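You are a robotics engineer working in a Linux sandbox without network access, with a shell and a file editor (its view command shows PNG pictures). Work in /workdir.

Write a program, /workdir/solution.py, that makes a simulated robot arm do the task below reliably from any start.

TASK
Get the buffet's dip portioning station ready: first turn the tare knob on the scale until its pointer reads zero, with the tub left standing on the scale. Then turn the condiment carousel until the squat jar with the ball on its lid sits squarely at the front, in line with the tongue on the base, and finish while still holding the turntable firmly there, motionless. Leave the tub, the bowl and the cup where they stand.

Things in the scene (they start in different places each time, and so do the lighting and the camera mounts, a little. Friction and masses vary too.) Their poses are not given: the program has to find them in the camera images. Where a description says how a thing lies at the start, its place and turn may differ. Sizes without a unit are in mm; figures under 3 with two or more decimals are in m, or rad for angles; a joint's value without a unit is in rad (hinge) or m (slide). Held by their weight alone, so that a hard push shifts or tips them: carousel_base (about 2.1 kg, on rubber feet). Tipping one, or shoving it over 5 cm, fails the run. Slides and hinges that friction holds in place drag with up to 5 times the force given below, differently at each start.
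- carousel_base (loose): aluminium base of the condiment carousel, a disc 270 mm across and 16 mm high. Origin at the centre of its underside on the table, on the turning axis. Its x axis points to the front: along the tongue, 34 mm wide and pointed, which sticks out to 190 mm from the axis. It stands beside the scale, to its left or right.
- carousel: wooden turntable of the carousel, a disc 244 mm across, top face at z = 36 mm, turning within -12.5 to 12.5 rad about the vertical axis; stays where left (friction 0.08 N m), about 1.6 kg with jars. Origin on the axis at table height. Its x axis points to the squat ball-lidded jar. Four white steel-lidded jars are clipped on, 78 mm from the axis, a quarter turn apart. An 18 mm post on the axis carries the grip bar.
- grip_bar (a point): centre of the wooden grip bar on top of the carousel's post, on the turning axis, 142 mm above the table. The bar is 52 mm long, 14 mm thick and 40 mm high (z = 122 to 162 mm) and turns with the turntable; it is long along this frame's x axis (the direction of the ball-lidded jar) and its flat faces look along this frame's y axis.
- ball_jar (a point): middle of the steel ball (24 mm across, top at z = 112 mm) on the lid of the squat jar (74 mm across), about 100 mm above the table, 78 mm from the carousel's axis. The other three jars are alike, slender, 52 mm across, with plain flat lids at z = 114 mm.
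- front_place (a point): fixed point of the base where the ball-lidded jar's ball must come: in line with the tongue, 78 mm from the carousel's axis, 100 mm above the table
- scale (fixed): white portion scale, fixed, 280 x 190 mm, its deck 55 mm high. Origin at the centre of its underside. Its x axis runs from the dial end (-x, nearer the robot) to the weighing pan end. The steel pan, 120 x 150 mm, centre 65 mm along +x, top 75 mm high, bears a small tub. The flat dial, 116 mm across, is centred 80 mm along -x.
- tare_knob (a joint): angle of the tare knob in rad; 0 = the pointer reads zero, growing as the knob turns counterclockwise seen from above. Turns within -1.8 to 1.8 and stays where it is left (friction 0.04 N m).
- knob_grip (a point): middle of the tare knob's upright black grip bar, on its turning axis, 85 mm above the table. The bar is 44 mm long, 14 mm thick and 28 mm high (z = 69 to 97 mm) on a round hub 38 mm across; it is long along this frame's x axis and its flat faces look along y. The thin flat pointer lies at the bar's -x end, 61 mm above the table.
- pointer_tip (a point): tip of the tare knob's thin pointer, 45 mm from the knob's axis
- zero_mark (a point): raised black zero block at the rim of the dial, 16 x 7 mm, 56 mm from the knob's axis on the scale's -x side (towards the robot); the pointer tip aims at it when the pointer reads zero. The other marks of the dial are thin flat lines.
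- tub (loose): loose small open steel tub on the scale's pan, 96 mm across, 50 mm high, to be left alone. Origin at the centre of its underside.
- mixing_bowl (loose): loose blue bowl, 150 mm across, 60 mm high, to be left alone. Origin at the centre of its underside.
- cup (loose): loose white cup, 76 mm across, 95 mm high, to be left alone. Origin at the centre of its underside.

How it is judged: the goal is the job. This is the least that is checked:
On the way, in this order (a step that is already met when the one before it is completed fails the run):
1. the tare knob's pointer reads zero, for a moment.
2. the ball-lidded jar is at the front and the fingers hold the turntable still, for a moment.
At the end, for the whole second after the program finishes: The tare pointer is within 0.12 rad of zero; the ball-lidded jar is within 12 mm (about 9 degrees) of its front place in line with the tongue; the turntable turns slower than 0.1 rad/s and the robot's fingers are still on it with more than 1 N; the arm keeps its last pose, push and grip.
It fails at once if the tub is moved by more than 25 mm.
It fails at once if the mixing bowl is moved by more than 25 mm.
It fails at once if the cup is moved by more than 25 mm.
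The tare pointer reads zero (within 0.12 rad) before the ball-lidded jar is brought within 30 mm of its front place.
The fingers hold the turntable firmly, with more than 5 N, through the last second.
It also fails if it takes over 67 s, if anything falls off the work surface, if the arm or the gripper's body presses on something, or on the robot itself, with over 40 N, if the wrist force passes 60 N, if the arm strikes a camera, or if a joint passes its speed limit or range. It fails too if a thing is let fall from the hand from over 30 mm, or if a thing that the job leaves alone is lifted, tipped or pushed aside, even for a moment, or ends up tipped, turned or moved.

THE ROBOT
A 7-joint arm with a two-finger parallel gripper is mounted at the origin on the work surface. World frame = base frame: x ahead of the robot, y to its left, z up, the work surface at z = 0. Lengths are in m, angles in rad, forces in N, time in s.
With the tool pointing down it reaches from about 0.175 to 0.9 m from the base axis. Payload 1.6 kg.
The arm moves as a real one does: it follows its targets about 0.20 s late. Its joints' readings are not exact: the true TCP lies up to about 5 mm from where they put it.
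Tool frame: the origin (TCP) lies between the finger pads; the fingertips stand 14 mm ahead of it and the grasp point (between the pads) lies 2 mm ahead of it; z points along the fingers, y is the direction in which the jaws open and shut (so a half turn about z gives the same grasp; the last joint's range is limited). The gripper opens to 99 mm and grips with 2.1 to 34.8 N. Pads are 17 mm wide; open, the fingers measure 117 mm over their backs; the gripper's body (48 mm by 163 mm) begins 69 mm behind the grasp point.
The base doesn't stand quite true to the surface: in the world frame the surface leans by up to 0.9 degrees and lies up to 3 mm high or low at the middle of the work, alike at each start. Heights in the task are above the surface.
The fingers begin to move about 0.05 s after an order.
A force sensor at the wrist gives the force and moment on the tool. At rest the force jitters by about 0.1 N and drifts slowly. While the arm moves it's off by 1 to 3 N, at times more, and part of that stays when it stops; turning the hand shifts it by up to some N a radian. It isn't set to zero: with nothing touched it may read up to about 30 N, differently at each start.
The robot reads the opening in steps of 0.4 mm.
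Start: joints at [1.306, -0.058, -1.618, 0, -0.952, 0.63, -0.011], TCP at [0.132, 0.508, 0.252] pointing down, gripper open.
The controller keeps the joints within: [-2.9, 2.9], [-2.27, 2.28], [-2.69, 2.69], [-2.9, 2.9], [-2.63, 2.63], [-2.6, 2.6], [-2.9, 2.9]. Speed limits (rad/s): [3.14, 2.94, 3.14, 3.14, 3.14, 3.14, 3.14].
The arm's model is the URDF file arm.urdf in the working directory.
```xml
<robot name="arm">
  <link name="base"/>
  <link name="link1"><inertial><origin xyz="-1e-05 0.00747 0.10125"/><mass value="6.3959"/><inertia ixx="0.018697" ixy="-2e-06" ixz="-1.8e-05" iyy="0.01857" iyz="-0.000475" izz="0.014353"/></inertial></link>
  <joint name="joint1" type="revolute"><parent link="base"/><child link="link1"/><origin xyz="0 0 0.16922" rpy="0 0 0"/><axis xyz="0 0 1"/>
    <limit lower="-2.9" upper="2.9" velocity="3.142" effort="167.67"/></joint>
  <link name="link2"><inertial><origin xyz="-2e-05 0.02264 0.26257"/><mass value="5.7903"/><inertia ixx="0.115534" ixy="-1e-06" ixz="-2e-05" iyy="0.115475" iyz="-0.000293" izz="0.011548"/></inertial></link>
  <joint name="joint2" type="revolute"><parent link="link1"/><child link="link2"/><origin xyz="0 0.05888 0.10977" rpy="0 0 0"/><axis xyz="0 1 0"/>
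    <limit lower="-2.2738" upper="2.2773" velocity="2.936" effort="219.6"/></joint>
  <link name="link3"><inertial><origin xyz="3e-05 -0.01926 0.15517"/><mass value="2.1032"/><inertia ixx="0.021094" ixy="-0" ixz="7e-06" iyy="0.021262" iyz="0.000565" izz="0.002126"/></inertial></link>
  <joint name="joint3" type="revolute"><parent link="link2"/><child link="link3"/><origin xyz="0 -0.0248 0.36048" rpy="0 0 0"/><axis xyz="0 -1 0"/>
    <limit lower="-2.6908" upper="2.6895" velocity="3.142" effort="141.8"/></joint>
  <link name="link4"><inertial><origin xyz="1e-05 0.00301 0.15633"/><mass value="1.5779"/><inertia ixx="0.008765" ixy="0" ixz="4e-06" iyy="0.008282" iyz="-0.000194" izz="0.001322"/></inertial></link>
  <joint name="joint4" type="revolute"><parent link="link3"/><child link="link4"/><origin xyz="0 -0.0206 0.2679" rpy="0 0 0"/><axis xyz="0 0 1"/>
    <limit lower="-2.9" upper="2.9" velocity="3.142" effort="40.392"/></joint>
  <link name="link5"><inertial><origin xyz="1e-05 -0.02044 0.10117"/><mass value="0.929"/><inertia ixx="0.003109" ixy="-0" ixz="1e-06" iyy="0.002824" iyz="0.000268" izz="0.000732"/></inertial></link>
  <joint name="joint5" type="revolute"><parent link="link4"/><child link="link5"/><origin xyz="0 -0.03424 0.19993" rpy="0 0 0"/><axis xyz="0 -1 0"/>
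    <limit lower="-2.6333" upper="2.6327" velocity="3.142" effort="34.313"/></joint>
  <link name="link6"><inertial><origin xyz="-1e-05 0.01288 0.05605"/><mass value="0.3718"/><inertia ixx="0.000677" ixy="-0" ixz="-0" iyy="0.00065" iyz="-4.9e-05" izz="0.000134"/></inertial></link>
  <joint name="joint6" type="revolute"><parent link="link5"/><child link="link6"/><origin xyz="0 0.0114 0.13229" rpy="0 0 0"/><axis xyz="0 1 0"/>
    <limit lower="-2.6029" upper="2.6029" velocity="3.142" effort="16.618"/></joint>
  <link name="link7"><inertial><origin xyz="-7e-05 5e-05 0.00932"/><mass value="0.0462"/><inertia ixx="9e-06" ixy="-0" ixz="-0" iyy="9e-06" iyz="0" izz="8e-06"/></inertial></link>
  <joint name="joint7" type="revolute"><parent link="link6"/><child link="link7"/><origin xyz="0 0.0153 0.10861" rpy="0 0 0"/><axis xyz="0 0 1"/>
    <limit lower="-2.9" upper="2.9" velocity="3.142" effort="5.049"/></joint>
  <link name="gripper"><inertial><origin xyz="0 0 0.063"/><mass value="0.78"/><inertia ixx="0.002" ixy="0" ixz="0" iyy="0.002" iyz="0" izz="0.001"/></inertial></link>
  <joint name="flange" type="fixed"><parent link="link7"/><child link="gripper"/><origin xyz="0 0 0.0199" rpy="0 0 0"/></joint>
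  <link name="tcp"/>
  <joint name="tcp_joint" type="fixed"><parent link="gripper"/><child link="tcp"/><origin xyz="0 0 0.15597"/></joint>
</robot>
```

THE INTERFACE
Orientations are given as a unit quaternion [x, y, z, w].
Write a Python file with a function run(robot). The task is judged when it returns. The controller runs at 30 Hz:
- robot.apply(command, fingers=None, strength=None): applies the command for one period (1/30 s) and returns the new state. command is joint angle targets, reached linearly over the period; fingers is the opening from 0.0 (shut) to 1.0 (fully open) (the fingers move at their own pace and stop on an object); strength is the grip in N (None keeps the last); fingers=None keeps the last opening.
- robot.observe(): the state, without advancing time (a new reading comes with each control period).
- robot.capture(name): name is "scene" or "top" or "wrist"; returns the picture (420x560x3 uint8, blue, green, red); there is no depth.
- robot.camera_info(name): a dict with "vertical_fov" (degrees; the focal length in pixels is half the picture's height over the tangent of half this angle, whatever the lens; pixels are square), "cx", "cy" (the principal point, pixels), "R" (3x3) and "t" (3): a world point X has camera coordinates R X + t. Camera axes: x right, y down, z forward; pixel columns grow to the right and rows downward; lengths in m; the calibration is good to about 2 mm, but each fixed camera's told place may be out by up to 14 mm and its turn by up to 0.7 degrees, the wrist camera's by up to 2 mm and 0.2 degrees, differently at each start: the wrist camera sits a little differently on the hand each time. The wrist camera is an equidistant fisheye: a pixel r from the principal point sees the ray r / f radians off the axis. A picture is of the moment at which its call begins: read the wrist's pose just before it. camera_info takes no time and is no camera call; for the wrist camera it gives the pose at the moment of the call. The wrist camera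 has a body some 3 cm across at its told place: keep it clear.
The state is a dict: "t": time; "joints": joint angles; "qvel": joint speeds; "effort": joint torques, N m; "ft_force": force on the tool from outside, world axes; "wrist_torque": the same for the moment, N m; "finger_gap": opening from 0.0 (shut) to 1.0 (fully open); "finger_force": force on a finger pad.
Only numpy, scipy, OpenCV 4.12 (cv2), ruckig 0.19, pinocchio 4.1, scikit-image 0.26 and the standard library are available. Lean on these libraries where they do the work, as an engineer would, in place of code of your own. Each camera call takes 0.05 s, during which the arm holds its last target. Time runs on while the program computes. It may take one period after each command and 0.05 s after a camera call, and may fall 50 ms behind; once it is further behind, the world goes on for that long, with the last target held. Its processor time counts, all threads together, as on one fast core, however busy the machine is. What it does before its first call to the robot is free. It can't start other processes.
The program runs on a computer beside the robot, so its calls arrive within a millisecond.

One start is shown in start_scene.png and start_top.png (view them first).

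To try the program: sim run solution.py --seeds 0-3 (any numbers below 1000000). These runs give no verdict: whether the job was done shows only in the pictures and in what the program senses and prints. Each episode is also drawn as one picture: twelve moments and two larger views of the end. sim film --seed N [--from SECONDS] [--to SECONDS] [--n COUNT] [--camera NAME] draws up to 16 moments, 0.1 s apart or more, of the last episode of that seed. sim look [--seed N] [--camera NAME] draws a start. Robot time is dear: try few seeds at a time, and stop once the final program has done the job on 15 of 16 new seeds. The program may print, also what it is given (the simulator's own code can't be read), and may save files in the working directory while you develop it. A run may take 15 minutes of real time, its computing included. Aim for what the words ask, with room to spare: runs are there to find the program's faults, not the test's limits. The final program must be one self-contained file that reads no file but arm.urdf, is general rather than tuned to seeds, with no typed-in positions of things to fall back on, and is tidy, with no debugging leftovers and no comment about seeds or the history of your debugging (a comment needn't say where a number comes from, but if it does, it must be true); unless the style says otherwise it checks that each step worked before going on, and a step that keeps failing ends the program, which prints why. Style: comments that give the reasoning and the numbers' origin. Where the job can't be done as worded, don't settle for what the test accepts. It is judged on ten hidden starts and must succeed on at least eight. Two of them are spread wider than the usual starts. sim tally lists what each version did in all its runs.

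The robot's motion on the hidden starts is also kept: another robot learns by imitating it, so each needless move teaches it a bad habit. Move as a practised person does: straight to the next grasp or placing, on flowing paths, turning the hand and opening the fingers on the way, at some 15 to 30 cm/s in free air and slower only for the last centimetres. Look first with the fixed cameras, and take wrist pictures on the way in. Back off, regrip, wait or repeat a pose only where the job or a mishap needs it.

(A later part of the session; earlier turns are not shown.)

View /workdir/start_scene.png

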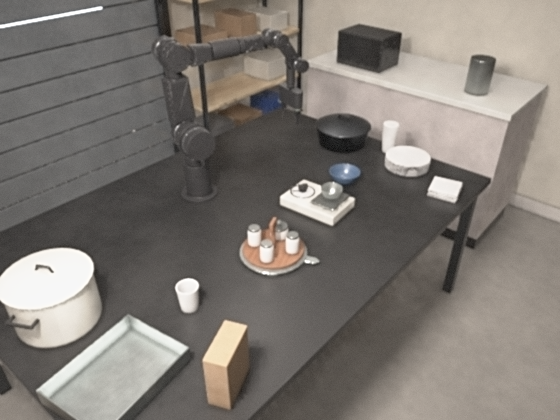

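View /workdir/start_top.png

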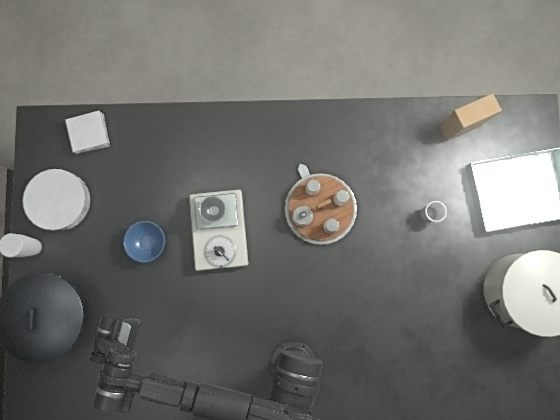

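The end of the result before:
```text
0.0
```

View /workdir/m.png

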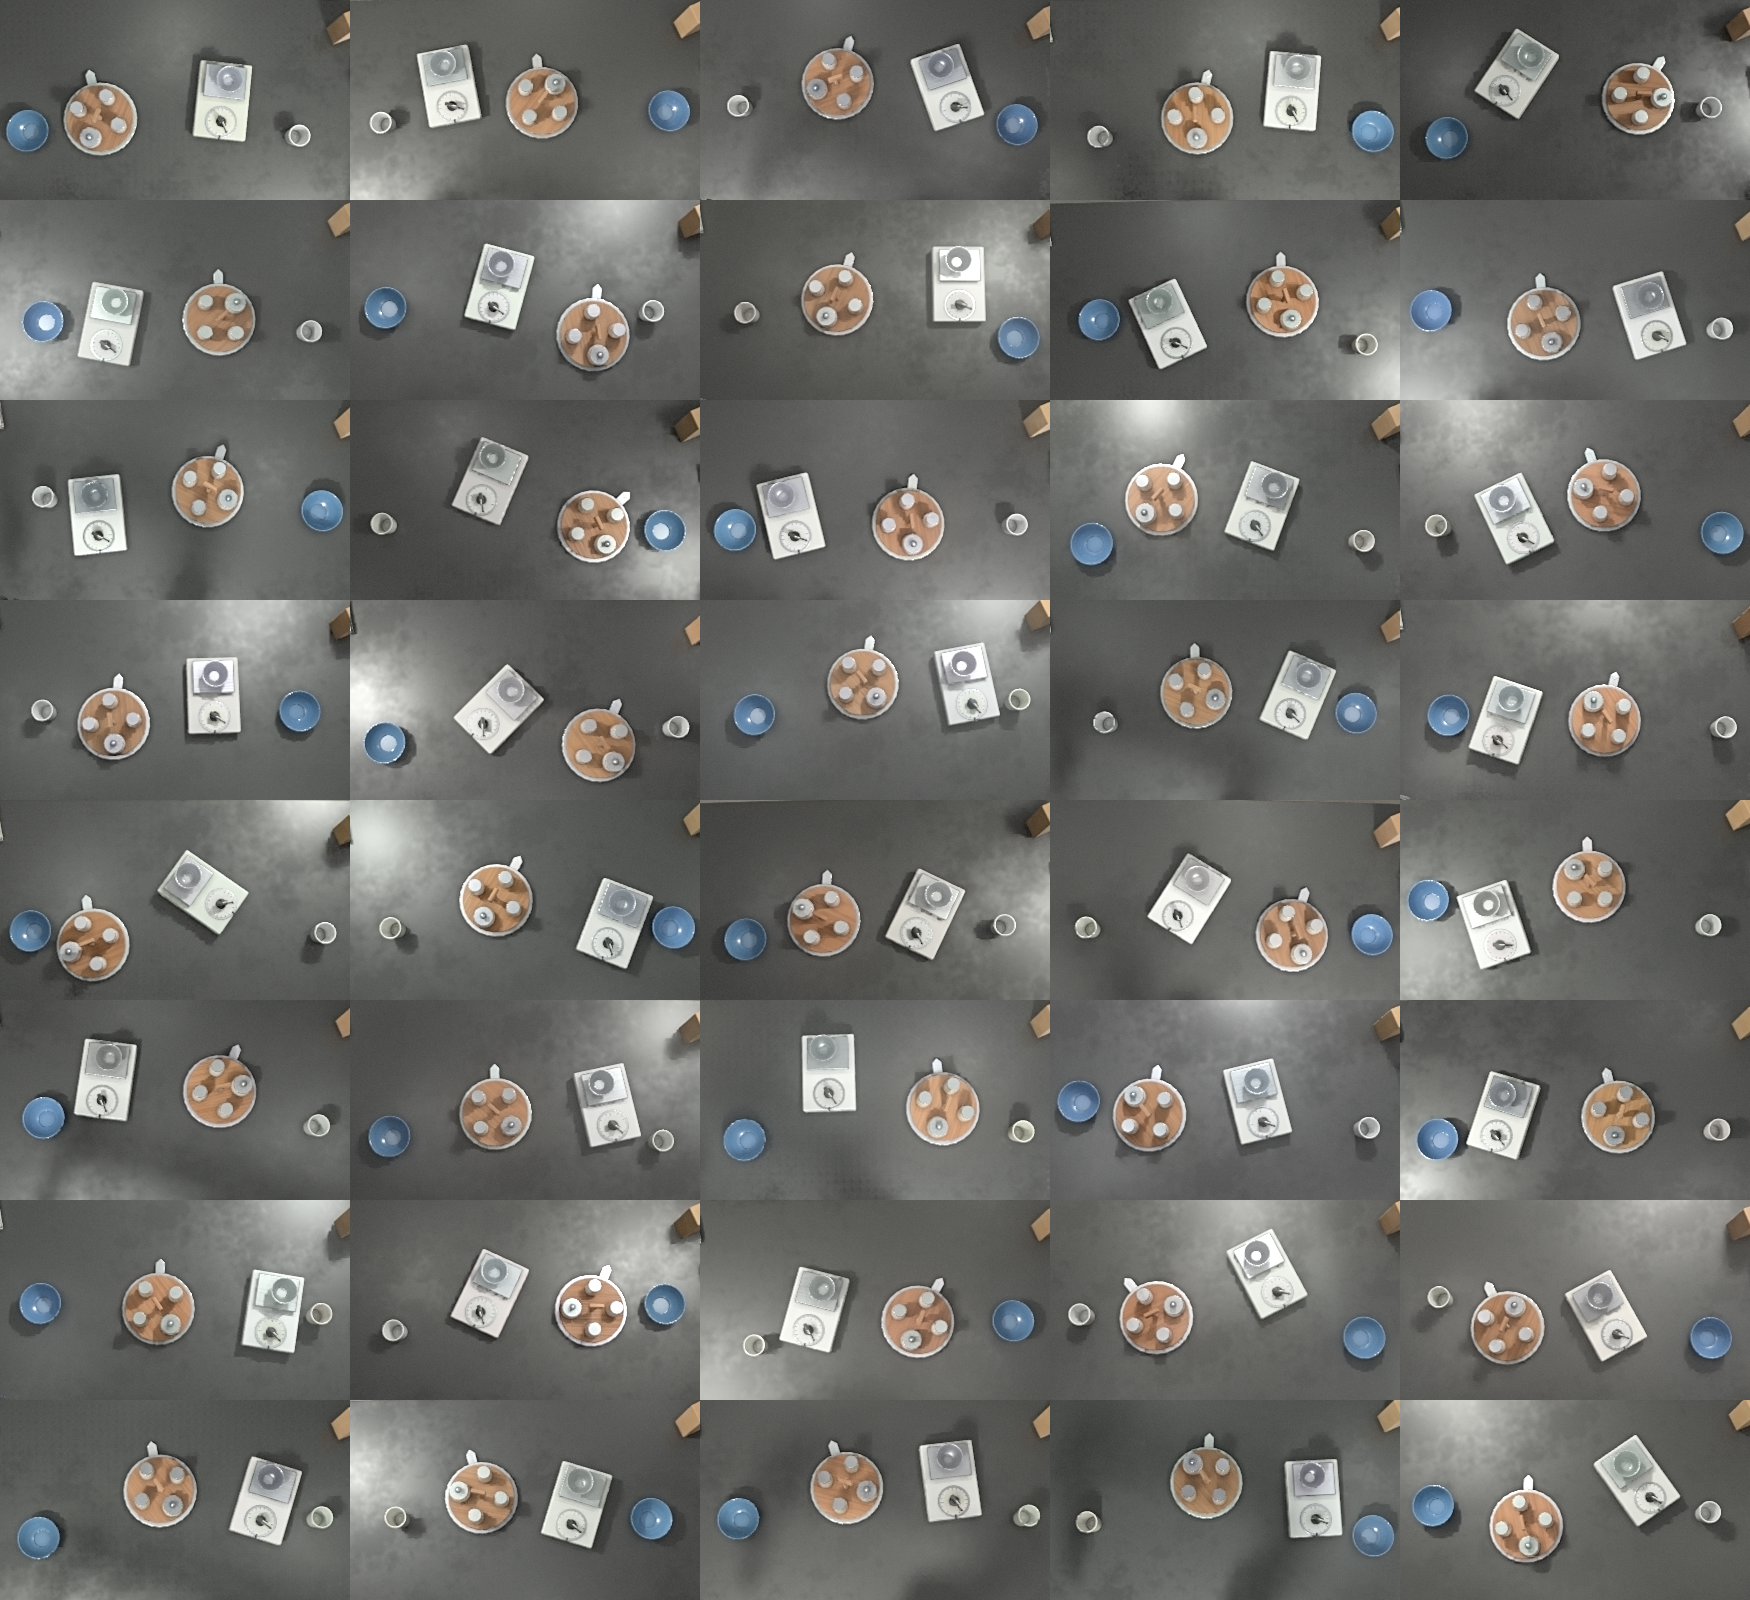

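```bash
cd /workdir; cat > vis0.py <<'E'
import numpy as np, cv2
cv2.setNumThreads(1)
def unit(a): return np.stack([np.cos(a), np.sin(a)], -1)
def wrap(a): return (a+np.pi)%(2*np.pi)-np.pi
def at_height(xy,z):
    xy=np.asarray(xy,float); return np.concatenate([xy,np.broadcast_to(z,xy.shape[:-1])[...,None]],-1)
class View:
    def __init__(s,info,img,fisheye):
        s.R=np.array(info['R']);s.t=np.array(info['t']);s.c=np.array([info['cx'],info['cy']])
        s.f=img.shape[0]/2/np.tan(np.radians(info['vertical_fov'])/2);s.fisheye=fisheye;s.img=img
        s.eye=-s.R.T@s.t
        b,g,r=cv2.split(img.astype(np.float32))
        s.grey=(b+g+r)/3; s.wood=np.clip((r-b)/(r+b+20)/0.2,0,1)
    def project(s,X):
        P=X@s.R.T+s.t
        if s.fisheye:
            r=np.hypot(P[...,0],P[...,1])+1e-9;k=np.arctan2(r,P[...,2])/r
        else:k=1/P[...,2]
        return s.c+s.f*P[...,:2]*k[...,None]
    def sample(s,ch,X):
        uv=s.project(X).astype(np.float32)
        return cv2.remap(ch,uv.reshape(-1,uv.shape[-2],2),None,cv2.INTER_LINEAR,borderMode=cv2.BORDER_REPLICATE).reshape(uv.shape[:-1])
def grid(c,half,res):
    a=np.arange(-half,half+1e-9,res)
    return np.asarray(c)+np.stack(np.meshgrid(a,a,indexing='ij'),-1)
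def find_carousel(v):
    res=.005;G=grid([.5,0],.7,res);w=v.sample(v.wood,at_height(G,.036))
    r=np.linalg.norm(grid([0,0],.16,res),axis=-1)
    a=(r<.122);b=(r>.13)&(r<.155)
    sc=cv2.filter2D(w,-1,(a/a.sum()-b/b.sum()).astype(np.float32))
    i=np.unravel_index(sc.argmax(),sc.shape);return G[i],sc[i]
def find_scale(v):
    res=.005;G=grid([.5,0],.7,res);g=v.sample(v.grey,at_height(G,.055));n=g.shape[0];best=(-1,)
    g=np.log(g+20)
    for deg in range(0,180,4):
        M=cv2.getRotationMatrix2D(((n-1)/2,)*2,deg,1);h=cv2.warpAffine(g,M,(n,n),borderMode=cv2.BORDER_REPLICATE)
        du=cv2.blur(np.clip(np.roll(h,-2,1)-np.roll(h,2,1),-.4,.4),(1,34));dv=cv2.blur(np.clip(np.roll(h,-2,0)-np.roll(h,2,0),-.4,.4),(52,1))
        S=np.array([np.roll(du,28,1),-np.roll(du,-28,1),np.roll(dv,19,0),-np.roll(dv,-19,0)])
        sc=S.min(0)+S.mean(0);i=np.unravel_index(sc.argmax(),sc.shape)
        if sc[i]>best[0]:
            Mi=cv2.invertAffineTransform(M);p=Mi@[i[1],i[0],1];d=Mi[:,0]
            best=(sc[i],G[0,0]+res*p[::-1],np.arctan2(d[0],d[1]))
    return best
E
cat > t0.py <<'E'
from vis0 import *
import pickle,glob,time
d=pickle.load(open(sorted(glob.glob('data/st*'))[0],'rb'))
for s in range(48):
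    v=View(d['top'][0],cv2.imread(f'looks/t{s}.png'),False)
    t=time.time();c=find_carousel(v);t1=time.time();sc=find_scale(v);print(s,c[0].round(3),round(c[1],2),round(sc[0],2),sc[1].round(3),round(np.degrees(sc[2])),round(t1-t,3),round(time.time()-t1,3))
E
python3 t0.py
```

```text
0 [0.515 0.255] 0.68 0.8 [ 0.704 -0.032] 42 0.02 0.067
1 [ 0.555 -0.3  ] 0.66 0.8 [0.585 0.137] -6 0.01 0.066
2 [0.58 0.16] 0.72 0.8 [ 0.614 -0.197] -22 0.01 0.065
3 [ 0.59 -0.18] 0.68 0.8 [0.623 0.198] -22 0.01 0.066
4 [0.55 0.2 ] 0.65 0.8 [ 0.675 -0.183] 6 0.01 0.063
5 [ 0.56  -0.315] 0.68 0.8 [0.702 0.093] -34 0.008 0.064
6 [0.61  0.145] 0.67 0.8 [ 0.607 -0.233] -14 0.008 0.062
7 [ 0.465 -0.225] 0.69 0.76 [0.687 0.107] -18 0.009 0.06
8 [0.53 0.27] 0.66 0.8 [ 0.586 -0.173] -10 0.008 0.063
9 [ 0.585 -0.065] 0.63 0.8 [0.644 0.279] 10 0.009 0.066
10 [0.655 0.135] 0.64 0.8 [ 0.637 -0.26 ] 18 0.008 0.07
11 [0.53 0.1 ] 0.66 0.8 [ 0.62  -0.244] -6 0.01 0.064
12 [ 0.595 -0.235] 0.68 0.8 [0.69 0.21] -34 0.01 0.066
13 [ 0.52 -0.16] 0.67 0.8 [0.51  0.232] -10 0.009 0.06
14 [ 0.465 -0.25 ] 0.68 0.8 [0.641 0.089] -14 0.009 0.062
15 [0.6  0.14] 0.59 0.71 [ 0.644 -0.305] -2 0.009 0.06
16 [ 0.59 -0.21] 0.7 0.8 [0.509 0.21 ] 26 0.008 0.061
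17 [0.51 0.11] 0.64 0.8 [ 0.534 -0.267] 18 0.01 0.056
18 [ 0.625 -0.12 ] 0.68 0.8 [0.535 0.285] 6 0.009 0.063
19 [ 0.495 -0.25 ] 0.69 0.8 [0.663 0.123] -22 0.01 0.06
20 [ 0.505 -0.12 ] 0.64 0.8 [0.539 0.302] 18 0.011 0.069
21 [0.595 0.23 ] 0.6 0.8 [ 0.571 -0.131] -22 0.009 0.061
22 [ 0.61 -0.11] 0.7 0.8 [0.531 0.221] 26 0.008 0.06
23 [0.51  0.225] 0.67 0.78 [ 0.6   -0.142] 2 0.01 0.059
24 [ 0.425 -0.27 ] 0.66 0.8 [0.562 0.094] -46 0.009 0.064
25 [0.655 0.045] 0.64 0.76 [ 0.64  -0.336] 10 0.009 0.066
26 [0.625 0.105] 0.65 0.8 [ 0.607 -0.27 ] -22 0.01 0.069
27 [ 0.515 -0.11 ] 0.68 0.8 [0.523 0.25 ] -18 0.01 0.072
28 [0.435 0.3  ] 0.71 0.8 [ 0.62  -0.099] 54 0.009 0.062
29 [0.595 0.1  ] 0.69 0.8 [ 0.505 -0.32 ] -22 0.01 0.065
30 [0.52  0.185] 0.65 0.8 [ 0.535 -0.179] -26 0.009 0.067
31 [ 0.465 -0.245] 0.65 0.8 [0.598 0.127] -34 0.01 0.073
32 [ 0.645 -0.055] 0.68 0.8 [0.501 0.289] 18 0.01 0.082
33 [ 0.625 -0.165] 0.71 0.8 [0.667 0.249] -6 0.01 0.077
34 [0.545 0.11 ] 0.63 0.8 [ 0.567 -0.293] 10 0.008 0.068
35 [ 0.56 -0.25] 0.66 0.8 [0.694 0.167] 2 0.011 0.067
36 [0.54  0.275] 0.7 0.8 [ 0.586 -0.118] 14 0.01 0.073
37 [ 0.53 -0.16] 0.7 0.8 [0.542 0.26 ] -18 0.01 0.063
38 [0.565 0.06 ] 0.7 0.8 [ 0.549 -0.354] -10 0.009 0.069
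39 [ 0.55 -0.24] 0.63 0.8 [0.613 0.129] -26 0.012 0.065
40 [ 0.515 -0.16 ] 0.63 0.8 [0.56  0.217] -18 0.008 0.06
41 [0.53 0.25] 0.65 0.74 [ 0.682 -0.156] 26 0.01 0.064
42 [0.495 0.245] 0.63 0.8 [ 0.532 -0.115] 30 0.009 0.064
43 [0.63 0.05] 0.69 0.8 [ 0.583 -0.327] -18 0.009 0.062
44 [0.605 0.155] 0.7 0.8 [ 0.572 -0.188] -14 0.009 0.064
45 [0.64 0.1 ] 0.67 0.8 [ 0.659 -0.27 ] 6 0.009 0.063
46 [0.66  0.065] 0.7 0.8 [ 0.596 -0.317] 2 0.008 0.062
47 [0.5   0.175] 0.66 0.8 [ 0.654 -0.228] 34 0.01 0.061
```

```bash
cd /workdir; cat > probe1.py <<'E'
import pickle,time,numpy as np,pinocchio as pin
E
cat vis0.py >> probe1.py; cat >> probe1.py <<'E'
m=pin.buildModelFromUrdf('arm.urdf');D=m.createData();F=m.getFrameId('tcp')
def ik(q,p,q0):
    c,s=np.cos(p[3]),np.sin(p[3]);R=np.array([[c,s,0],[s,-c,0],[0,0,-1.]])
    for i in range(3):
        J=pin.computeFrameJacobian(m,D,q,F,pin.LOCAL_WORLD_ALIGNED);pin.framesForwardKinematics(m,D,q);T=D.oMf[F]
        e=np.r_[p[:3]-T.translation,pin.log3(R@T.rotation.T)]
        q=q+np.linalg.pinv(J)@e
    return q
def run(robot):
    s=robot.observe();q=s['joints'].copy();q0=q.copy()
    d={'top':(robot.camera_info('top'),robot.capture('top')),'w':[],'log':[]}
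    v=View(*d['top'],False);c,_=find_carousel(v);_,sc,a=find_scale(v);k=sc-.08*unit(a)
    pin.framesForwardKinematics(m,D,q);T=D.oMf[F];p=np.r_[T.translation,np.arctan2(T.rotation[1,0],T.rotation[0,0])%(2*np.pi)]
    def snap(tag): 
        s=robot.observe();d['w'].append((tag,s,robot.camera_info('wrist'),robot.capture('wrist')))
    def go(g,T,fing,snaps=(),rest=10):
        nonlocal p,q
        n=int(T*30)
        for i in range(1,n+1+rest):
            u=min(i/n,1);pp=p+(g-p)*u**3*(10-15*u+6*u*u);q=ik(q,pp,q0);s=robot.apply(q,fing);d['log'].append((pp,q,s))
            if i in [int(x*n) for x in snaps]:snap('mov')
        p=g;snap('rest')
    az=np.arctan2(k[1],k[0])+np.pi
    go(np.r_[k,.25,az+.5],2.5,.5,(.8,))
    go(np.r_[k,.17,az+.5],.8,.5)
    go(np.r_[k,.13,az-.8],1.5,.5)
    go(np.r_[k,.25,az],1.,.5)
    az=np.arctan2(c[1],c[0])+np.pi
    go(np.r_[c,.28,az+1],1.5,.5,(.7,))
    go(np.r_[c,.20,az-1.],2,.5)
    go(np.r_[c,.25,az-2.7],2,.5)
    pickle.dump(d,open(f'data/w_{time.time():.3f}.pkl','wb'))
E
sim run probe1.py --seeds 15; sim run probe1.py --seeds 0;sim run probe1.py --seeds 12
python3 -c "
import cv2,numpy as np,pickle,glob
for j,f in enumerate(sorted(glob.glob('data/w_*'))):
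  im=[w[3] for w in pickle.load(open(f,'rb'))['w']]
  cv2.imwrite(f'm{j}.png',np.vstack([np.hstack(im[i*3:i*3+3]) for i in range(3)]))"
```

View /workdir/m0.png

View /workdir/m2.png

```text
seed 15: ran (15.43 s)
  peaks (forces smoothed over 0.04 s; joint_speed as a share of its limit): {'wrist_N': 1.4, 'joint_speed': 0.59}
seed 15 drawn, picture: /workdir/pics/film_3_15.png
1 run
seed 0: ran (15.43 s)
  peaks (forces smoothed over 0.04 s; joint_speed as a share of its limit): {'wrist_N': 1.14, 'joint_speed': 0.59}
seed 0 drawn, picture: /workdir/pics/film_4_0.png
1 run
seed 12: ran (15.43 s)
  peaks (forces smoothed over 0.04 s; joint_speed as a share of its limit): {'wrist_N': 1.52, 'joint_speed': 0.59}
seed 12 drawn, picture: /workdir/pics/film_5_12.png
1 run
```

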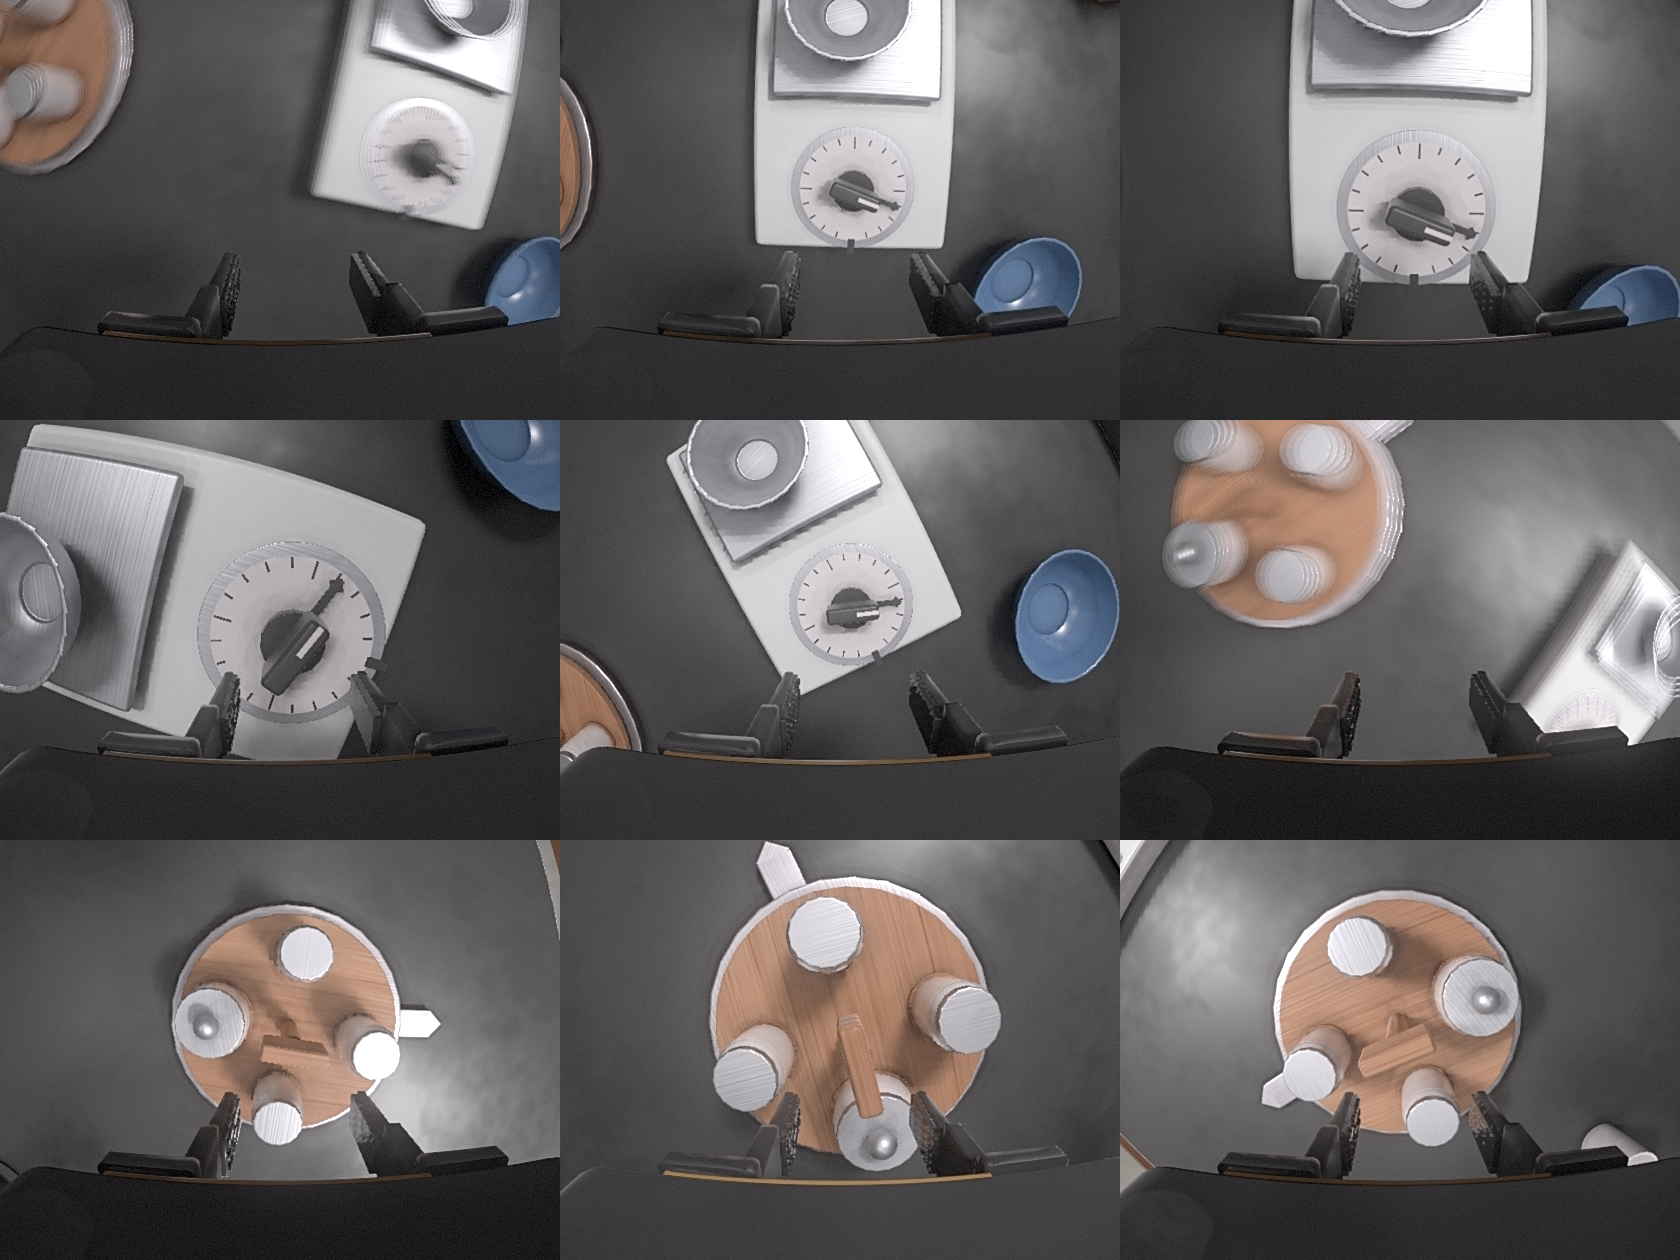

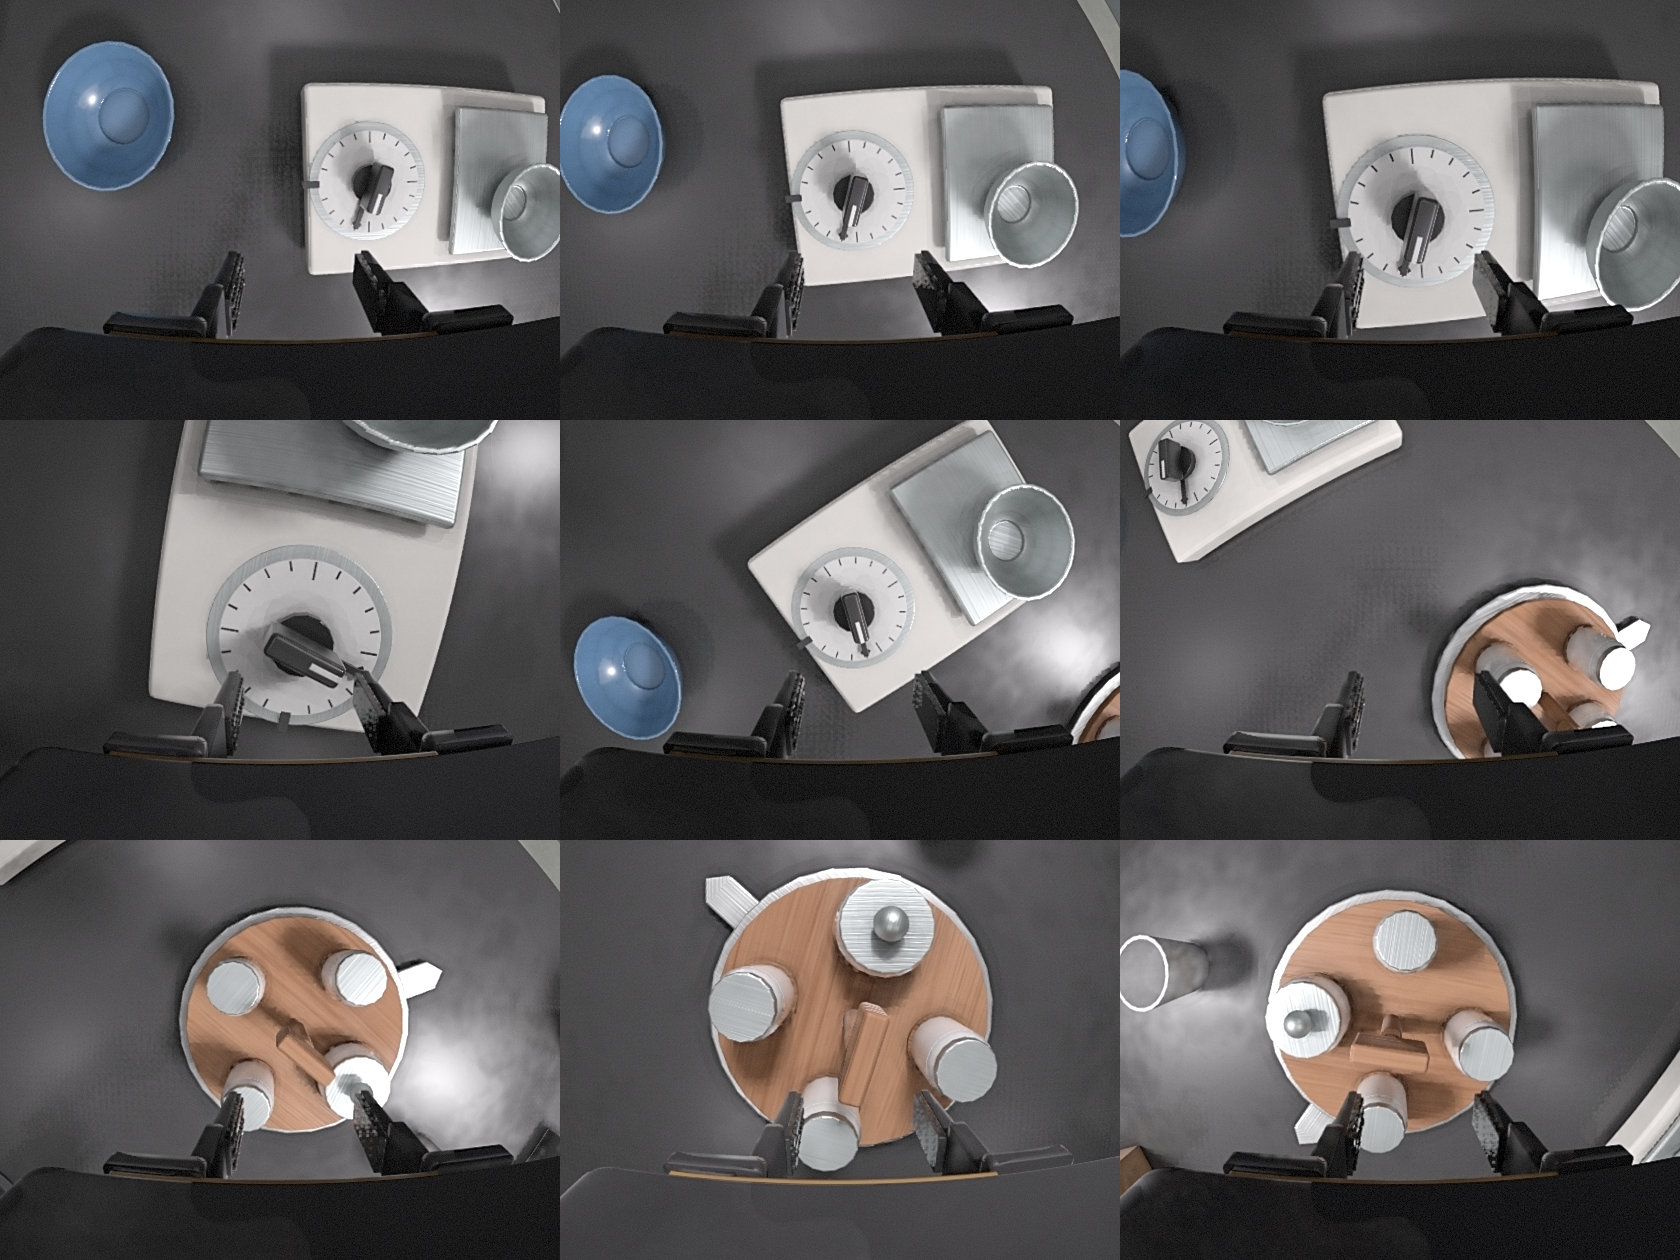

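```bash
cd /workdir; cat > t1.py <<'E'
from vis0 import *
import pickle,glob
np.set_printoptions(precision=3,suppress=True,linewidth=150)
ds=[pickle.load(open(f,'rb')) for f in sorted(glob.glob('data/w_*'))]
z=lambda im,a,b,c,d:cv2.resize(im[a:b,c:d],(800,800),interpolation=cv2.INTER_CUBIC)
cv2.imwrite('m.png',np.vstack([np.hstack([z(ds[1]['w'][2][3],110,310,200,400),z(ds[2]['w'][3][3],120,320,200,400)]),np.hstack([z(ds[1]['w'][7][3],0,340,120,460),z(ds[2]['w'][7][3],0,340,120,460)])]))
L=ds[0]['log']
for i in range(0,len(L),5):
    pp,q,s=L[i];print(i,round(s['t'],3),(q-s['joints']),s['ft_force'],s['wrist_torque'],round(s['finger_gap'],3))
E
python3 t1.py
```

View /workdir/m.png

```text
0 0.083 [ 0.    -0.001 -0.001 -0.     0.    -0.001  0.   ] [-1.168 -1.111  2.663] [-0.038 -0.06  -0.048] 0.999
5 0.25 [-0.005 -0.008 -0.007 -0.    -0.003 -0.003  0.   ] [-1.284 -1.137  2.423] [-0.042 -0.048 -0.056] 0.706
10 0.417 [-0.025 -0.034 -0.03  -0.    -0.013 -0.009  0.001] [-2.313  0.191  1.127] [-0.019 -0.044 -0.047] 0.508
15 0.583 [-0.059 -0.073 -0.062 -0.    -0.028 -0.017 -0.002] [-3.013  0.32   3.771] [-0.004 -0.031 -0.049] 0.5
20 0.75 [-0.11  -0.111 -0.088 -0.    -0.044 -0.023 -0.016] [-0.739 -0.151  3.202] [ 0.    -0.021 -0.044] 0.5
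25 0.917 [-0.18  -0.131 -0.096 -0.    -0.056 -0.022 -0.051] [ 0.924 -0.679  1.82 ] [-0.015 -0.014 -0.033] 0.5
30 1.083 [-0.266 -0.11  -0.075 -0.    -0.051 -0.015 -0.106] [ 0.284 -0.55   3.101] [-0.018 -0.003 -0.025] 0.5
35 1.25 [-0.334 -0.034 -0.025 -0.    -0.019 -0.005 -0.155] [-2.018  1.443  2.164] [-0.028  0.005 -0.016] 0.5
40 1.417 [-0.337  0.071  0.041 -0.     0.029  0.006 -0.154] [-0.519 -2.861 -2.111] [-0.032  0.004  0.004] 0.5
45 1.583 [-0.277  0.153  0.103 -0.     0.064  0.021 -0.102] [ 3.46  -7.248  3.511] [-0.027  0.02   0.017] 0.5
50 1.75 [-0.196  0.182  0.14  -0.     0.073  0.035 -0.042] [ 1.472 -0.646  2.454] [-0.026  0.023  0.047] 0.5
55 1.917 [-0.128  0.169  0.147 -0.     0.064  0.043 -0.001] [-0.806 -1.801 -0.013] [-0.009  0.027  0.047] 0.5
60 2.133 [-0.053  0.094  0.092 -0.     0.035  0.032  0.013] [-1.435 -2.893  0.25 ] [-0.057  0.026  0.065] 0.5
65 2.3 [-0.035  0.073  0.077 -0.     0.027  0.028  0.015] [-2.201 -4.667  1.722] [0.019 0.066 0.069] 0.5
70 2.467 [-0.016  0.038  0.041 -0.     0.014  0.016  0.009] [ 0.68  -2.689  3.441] [0.007 0.039 0.081] 0.5
75 2.633 [-0.004  0.01   0.012 -0.     0.004  0.005  0.003] [-0.175 -4.046  2.467] [0.018 0.046 0.086] 0.5
80 2.8 [-0.001  0.004  0.003 -0.     0.001  0.001  0.001] [-0.407 -3.114  2.178] [0.031 0.063 0.077] 0.5
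85 3.017 [-0.001  0.002  0.001 -0.     0.     0.     0.   ] [ 0.351 -3.539  2.741] [0.04  0.057 0.079] 0.5
90 3.183 [-0.     0.004 -0.011 -0.     0.004 -0.011  0.   ] [ 0.048 -3.319  2.724] [0.047 0.067 0.09 ] 0.5
95 3.35 [-0.     0.012 -0.036 -0.     0.014 -0.032 -0.   ] [-0.254 -3.559  3.697] [0.041 0.063 0.091] 0.5
100 3.517 [-0.     0.018 -0.041 -0.     0.019 -0.039  0.   ] [ 0.005 -3.895  1.735] [0.041 0.066 0.09 ] 0.5
105 3.683 [ 0.     0.012 -0.023 -0.     0.013 -0.025  0.   ] [-1.162 -2.299  1.761] [0.038 0.059 0.078] 0.5
110 3.85 [ 0.     0.002 -0.005 -0.     0.004 -0.007 -0.   ] [-0.593 -3.086  1.127] [0.04  0.059 0.083] 0.5
115 4.017 [ 0.     0.    -0.002 -0.     0.001 -0.001  0.   ] [-0.222 -3.521  3.06 ] [0.041 0.055 0.075] 0.5
120 4.233 [ 0.     0.    -0.001 -0.     0.    -0.     0.001] [-0.167 -3.395  2.423] [0.036 0.062 0.084] 0.5
125 4.4 [ 0.     0.001 -0.001 -0.     0.001 -0.001  0.034] [ 0.175 -3.664  3.008] [0.053 0.06  0.074] 0.5
130 4.567 [ 0.     0.003 -0.004 -0.     0.002 -0.004  0.116] [-0.004 -3.519  2.078] [0.044 0.066 0.093] 0.5
135 4.733 [ 0.     0.005 -0.007 -0.     0.004 -0.008  0.211] [ 2.161 -3.351  2.52 ] [0.055 0.07  0.1  ] 0.5
140 4.9 [ 0.     0.007 -0.009 -0.     0.006 -0.01   0.281] [ 1.358 -5.375  3.223] [0.073 0.074 0.125] 0.5
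145 5.067 [ 0.     0.008 -0.01  -0.     0.006 -0.01   0.301] [-0.7   -5.265  4.065] [0.111 0.074 0.13 ] 0.5
150 5.233 [ 0.     0.007 -0.008 -0.     0.006 -0.009  0.265] [-0.524 -5.014  3.181] [0.146 0.059 0.148] 0.5
155 5.4 [ 0.     0.005 -0.005 -0.     0.004 -0.006  0.184] [-0.086 -5.725  4.245] [0.173 0.043 0.171] 0.5
160 5.567 [ 0.     0.002 -0.002 -0.     0.002 -0.003  0.087] [-1.235 -4.61   1.521] [0.187 0.03  0.145] 0.5
165 5.733 [ 0.     0.001 -0.001 -0.     0.    -0.001  0.023] [-1.973 -5.134  2.391] [0.181 0.014 0.162] 0.5
170 5.9 [ 0.     0.    -0.    -0.     0.    -0.     0.004] [-1.837 -5.332  2.516] [0.191 0.014 0.168] 0.5
175 6.117 [ 0.    -0.     0.    -0.    -0.     0.    -0.002] [-1.964 -5.738  2.752] [0.195 0.006 0.159] 0.5
180 6.283 [ 0.    -0.009  0.01  -0.    -0.008  0.011 -0.062] [-1.689 -5.429  2.859] [0.198 0.017 0.161] 0.5
185 6.45 [ 0.    -0.024  0.031 -0.    -0.02   0.031 -0.18 ] [-1.38  -6.599  3.047] [0.181 0.019 0.155] 0.5
190 6.617 [ 0.    -0.028  0.049 -0.    -0.026  0.047 -0.261] [ 0.013 -4.55   1.991] [0.168 0.04  0.161] 0.5
195 6.783 [ 0.    -0.02   0.049 -0.    -0.023  0.045 -0.242] [-3.26  -4.439  1.59 ] [0.139 0.048 0.149] 0.5
200 6.95 [ 0.    -0.008  0.028 -0.    -0.013  0.026 -0.136] [-2.038 -2.654  3.708] [0.121 0.066 0.144] 0.5
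205 7.117 [ 0.    -0.001  0.007 -0.    -0.004  0.008 -0.038] [ 0.044 -4.113  2.977] [0.108 0.075 0.133] 0.5
210 7.283 [ 0.    -0.001  0.002 -0.    -0.001  0.002 -0.007] [-0.592 -4.812  2.566] [0.108 0.063 0.134] 0.5
215 7.5 [ 0.001 -0.001  0.    -0.    -0.     0.    -0.002] [-0.439 -4.57   2.44 ] [0.096 0.064 0.138] 0.5
220 7.667 [ 0.019 -0.014 -0.013  0.    -0.005 -0.004 -0.029] [-1.03  -5.28   2.859] [0.079 0.07  0.13 ] 0.5
225 7.833 [ 0.064 -0.041 -0.037  0.    -0.015 -0.012 -0.095] [-0.279 -5.614  2.927] [0.042 0.068 0.136] 0.5
230 8.0 [ 0.121 -0.058 -0.049  0.    -0.022 -0.014 -0.167] [-1.048 -3.398  3.791] [0.017 0.068 0.11 ] 0.5
235 8.167 [ 0.169 -0.045 -0.033  0.    -0.019 -0.007 -0.214] [ 0.545 -1.88   6.648] [0.004 0.07  0.091] 0.5
240 8.333 [ 0.185 -0.006  0.005  0.    -0.006  0.006 -0.224] [-3.538 -1.82   1.206] [0.004 0.053 0.056] 0.5
245 8.55 [ 0.115  0.025  0.03   0.     0.006  0.014 -0.147] [-1.549 -2.061  2.415] [0.057 0.011 0.016] 0.5
250 8.717 [ 0.092  0.035  0.04  -0.     0.011  0.017 -0.125] [0.476 0.374 2.481] [-0.025 -0.006 -0.02 ] 0.5
255 8.883 [ 0.044  0.021  0.024 -0.     0.007  0.011 -0.065] [-1.966 -0.953  3.606] [ 0.003 -0.046 -0.026] 0.5
260 9.05 [ 0.009  0.006  0.007 -0.     0.003  0.003 -0.017] [-1.423 -1.497  3.28 ] [-0.004 -0.051 -0.046] 0.5
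265 9.217 [ 0.002  0.002  0.002 -0.     0.001  0.001 -0.003] [-1.424 -1.126  2.497] [-0.05  -0.049 -0.041] 0.5
270 9.433 [ 0.001  0.001  0.001 -0.     0.     0.     0.   ] [-1.075 -0.992  2.512] [-0.05  -0.055 -0.052] 0.5
275 9.6 [ 0.001  0.001 -0.001 -0.     0.001 -0.001  0.024] [-1.701 -1.582  2.45 ] [-0.051 -0.061 -0.039] 0.5
280 9.767 [ 0.     0.001 -0.007 -0.     0.002 -0.005  0.086] [-1.185 -1.866  2.027] [-0.049 -0.054 -0.029] 0.5
285 9.933 [ 0.     0.002 -0.012 -0.     0.004 -0.01   0.171] [-1.15  -0.556  3.52 ] [-0.046 -0.034 -0.028] 0.5
290 10.1 [ 0.     0.003 -0.017 -0.     0.005 -0.014  0.255] [-1.31  -2.492  4.635] [-0.041 -0.022 -0.022] 0.5
295 10.267 [ 0.     0.005 -0.021 -0.     0.007 -0.017  0.319] [-1.934 -2.909  3.822] [-0.035 -0.006 -0.004] 0.5
300 10.433 [ 0.     0.006 -0.022 -0.     0.008 -0.019  0.352] [ 0.123 -1.439  3.172] [-0.023  0.038  0.041] 0.5
305 10.6 [ 0.     0.006 -0.02  -0.     0.008 -0.018  0.347] [-0.617 -2.065  4.196] [0.021 0.065 0.061] 0.5
310 10.767 [ 0.     0.006 -0.017 -0.     0.007 -0.016  0.305] [ 0.709 -4.477  3.233] [0.055 0.063 0.098] 0.5
315 10.933 [ 0.     0.005 -0.013 -0.     0.006 -0.012  0.233] [-0.086 -5.106  1.491] [0.073 0.071 0.11 ] 0.5
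320 11.1 [ 0.     0.003 -0.008 -0.     0.004 -0.008  0.146] [-1.172 -4.377  2.268] [0.11  0.074 0.132] 0.5
325 11.267 [ 0.     0.001 -0.004 -0.     0.002 -0.004  0.065] [-0.084 -4.292  3.432] [0.119 0.053 0.138] 0.5
330 11.433 [ 0.     0.    -0.001 -0.     0.    -0.001  0.017] [-0.152 -5.219  2.453] [0.144 0.067 0.158] 0.5
335 11.6 [ 0.     0.    -0.001 -0.     0.    -0.     0.003] [-0.459 -4.962  3.041] [0.131 0.069 0.152] 0.5
340 11.817 [-0.     0.    -0.    -0.    -0.    -0.     0.001] [-0.608 -4.863  2.667] [0.134 0.058 0.147] 0.5
345 11.983 [-0.    -0.     0.001 -0.    -0.     0.001  0.02 ] [-1.142 -4.883  2.923] [0.13  0.062 0.156] 0.5
350 12.15 [-0.    -0.002  0.004 -0.    -0.002  0.003  0.073] [-1.017 -5.458  2.442] [0.135 0.054 0.161] 0.5
355 12.317 [-0.    -0.004  0.007 -0.    -0.004  0.006  0.145] [-2.219 -5.36   3.397] [0.147 0.059 0.163] 0.5
360 12.483 [-0.    -0.005  0.01  -0.    -0.005  0.009  0.216] [-0.43  -5.129  1.879] [0.154 0.05  0.16 ] 0.5
365 12.65 [-0.    -0.005  0.012 -0.    -0.006  0.011  0.271] [-1.522 -5.388  1.597] [0.171 0.024 0.166] 0.5
370 12.817 [-0.    -0.005  0.013 -0.    -0.007  0.012  0.299] [-1.93  -4.156  1.906] [ 0.192 -0.004  0.154] 0.5
375 12.983 [-0.    -0.005  0.013 -0.    -0.006  0.012  0.294] [-2.568 -5.664  1.931] [ 0.205 -0.028  0.147] 0.5
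380 13.15 [-0.    -0.004  0.012 -0.    -0.006  0.01   0.259] [-2.642 -4.594  3.501] [ 0.203 -0.068  0.15 ] 0.5
385 13.317 [-0.    -0.003  0.009 -0.    -0.005  0.008  0.198] [-2.936 -5.585  3.427] [ 0.201 -0.084  0.121] 0.5
390 13.483 [-0.    -0.002  0.006 -0.    -0.003  0.005  0.124] [-3.719 -4.298  1.699] [ 0.186 -0.107  0.085] 0.5
395 13.65 [-0.    -0.001  0.003 -0.    -0.002  0.003  0.055] [-3.525 -4.378  2.368] [ 0.2   -0.118  0.095] 0.5
400 13.817 [-0.    -0.001  0.001 -0.    -0.001  0.001  0.014] [-3.909 -4.424  2.924] [ 0.187 -0.117  0.078] 0.5
405 13.983 [-0.    -0.     0.    -0.    -0.     0.     0.003] [-4.225 -4.199  2.367] [ 0.183 -0.123  0.075] 0.5
```

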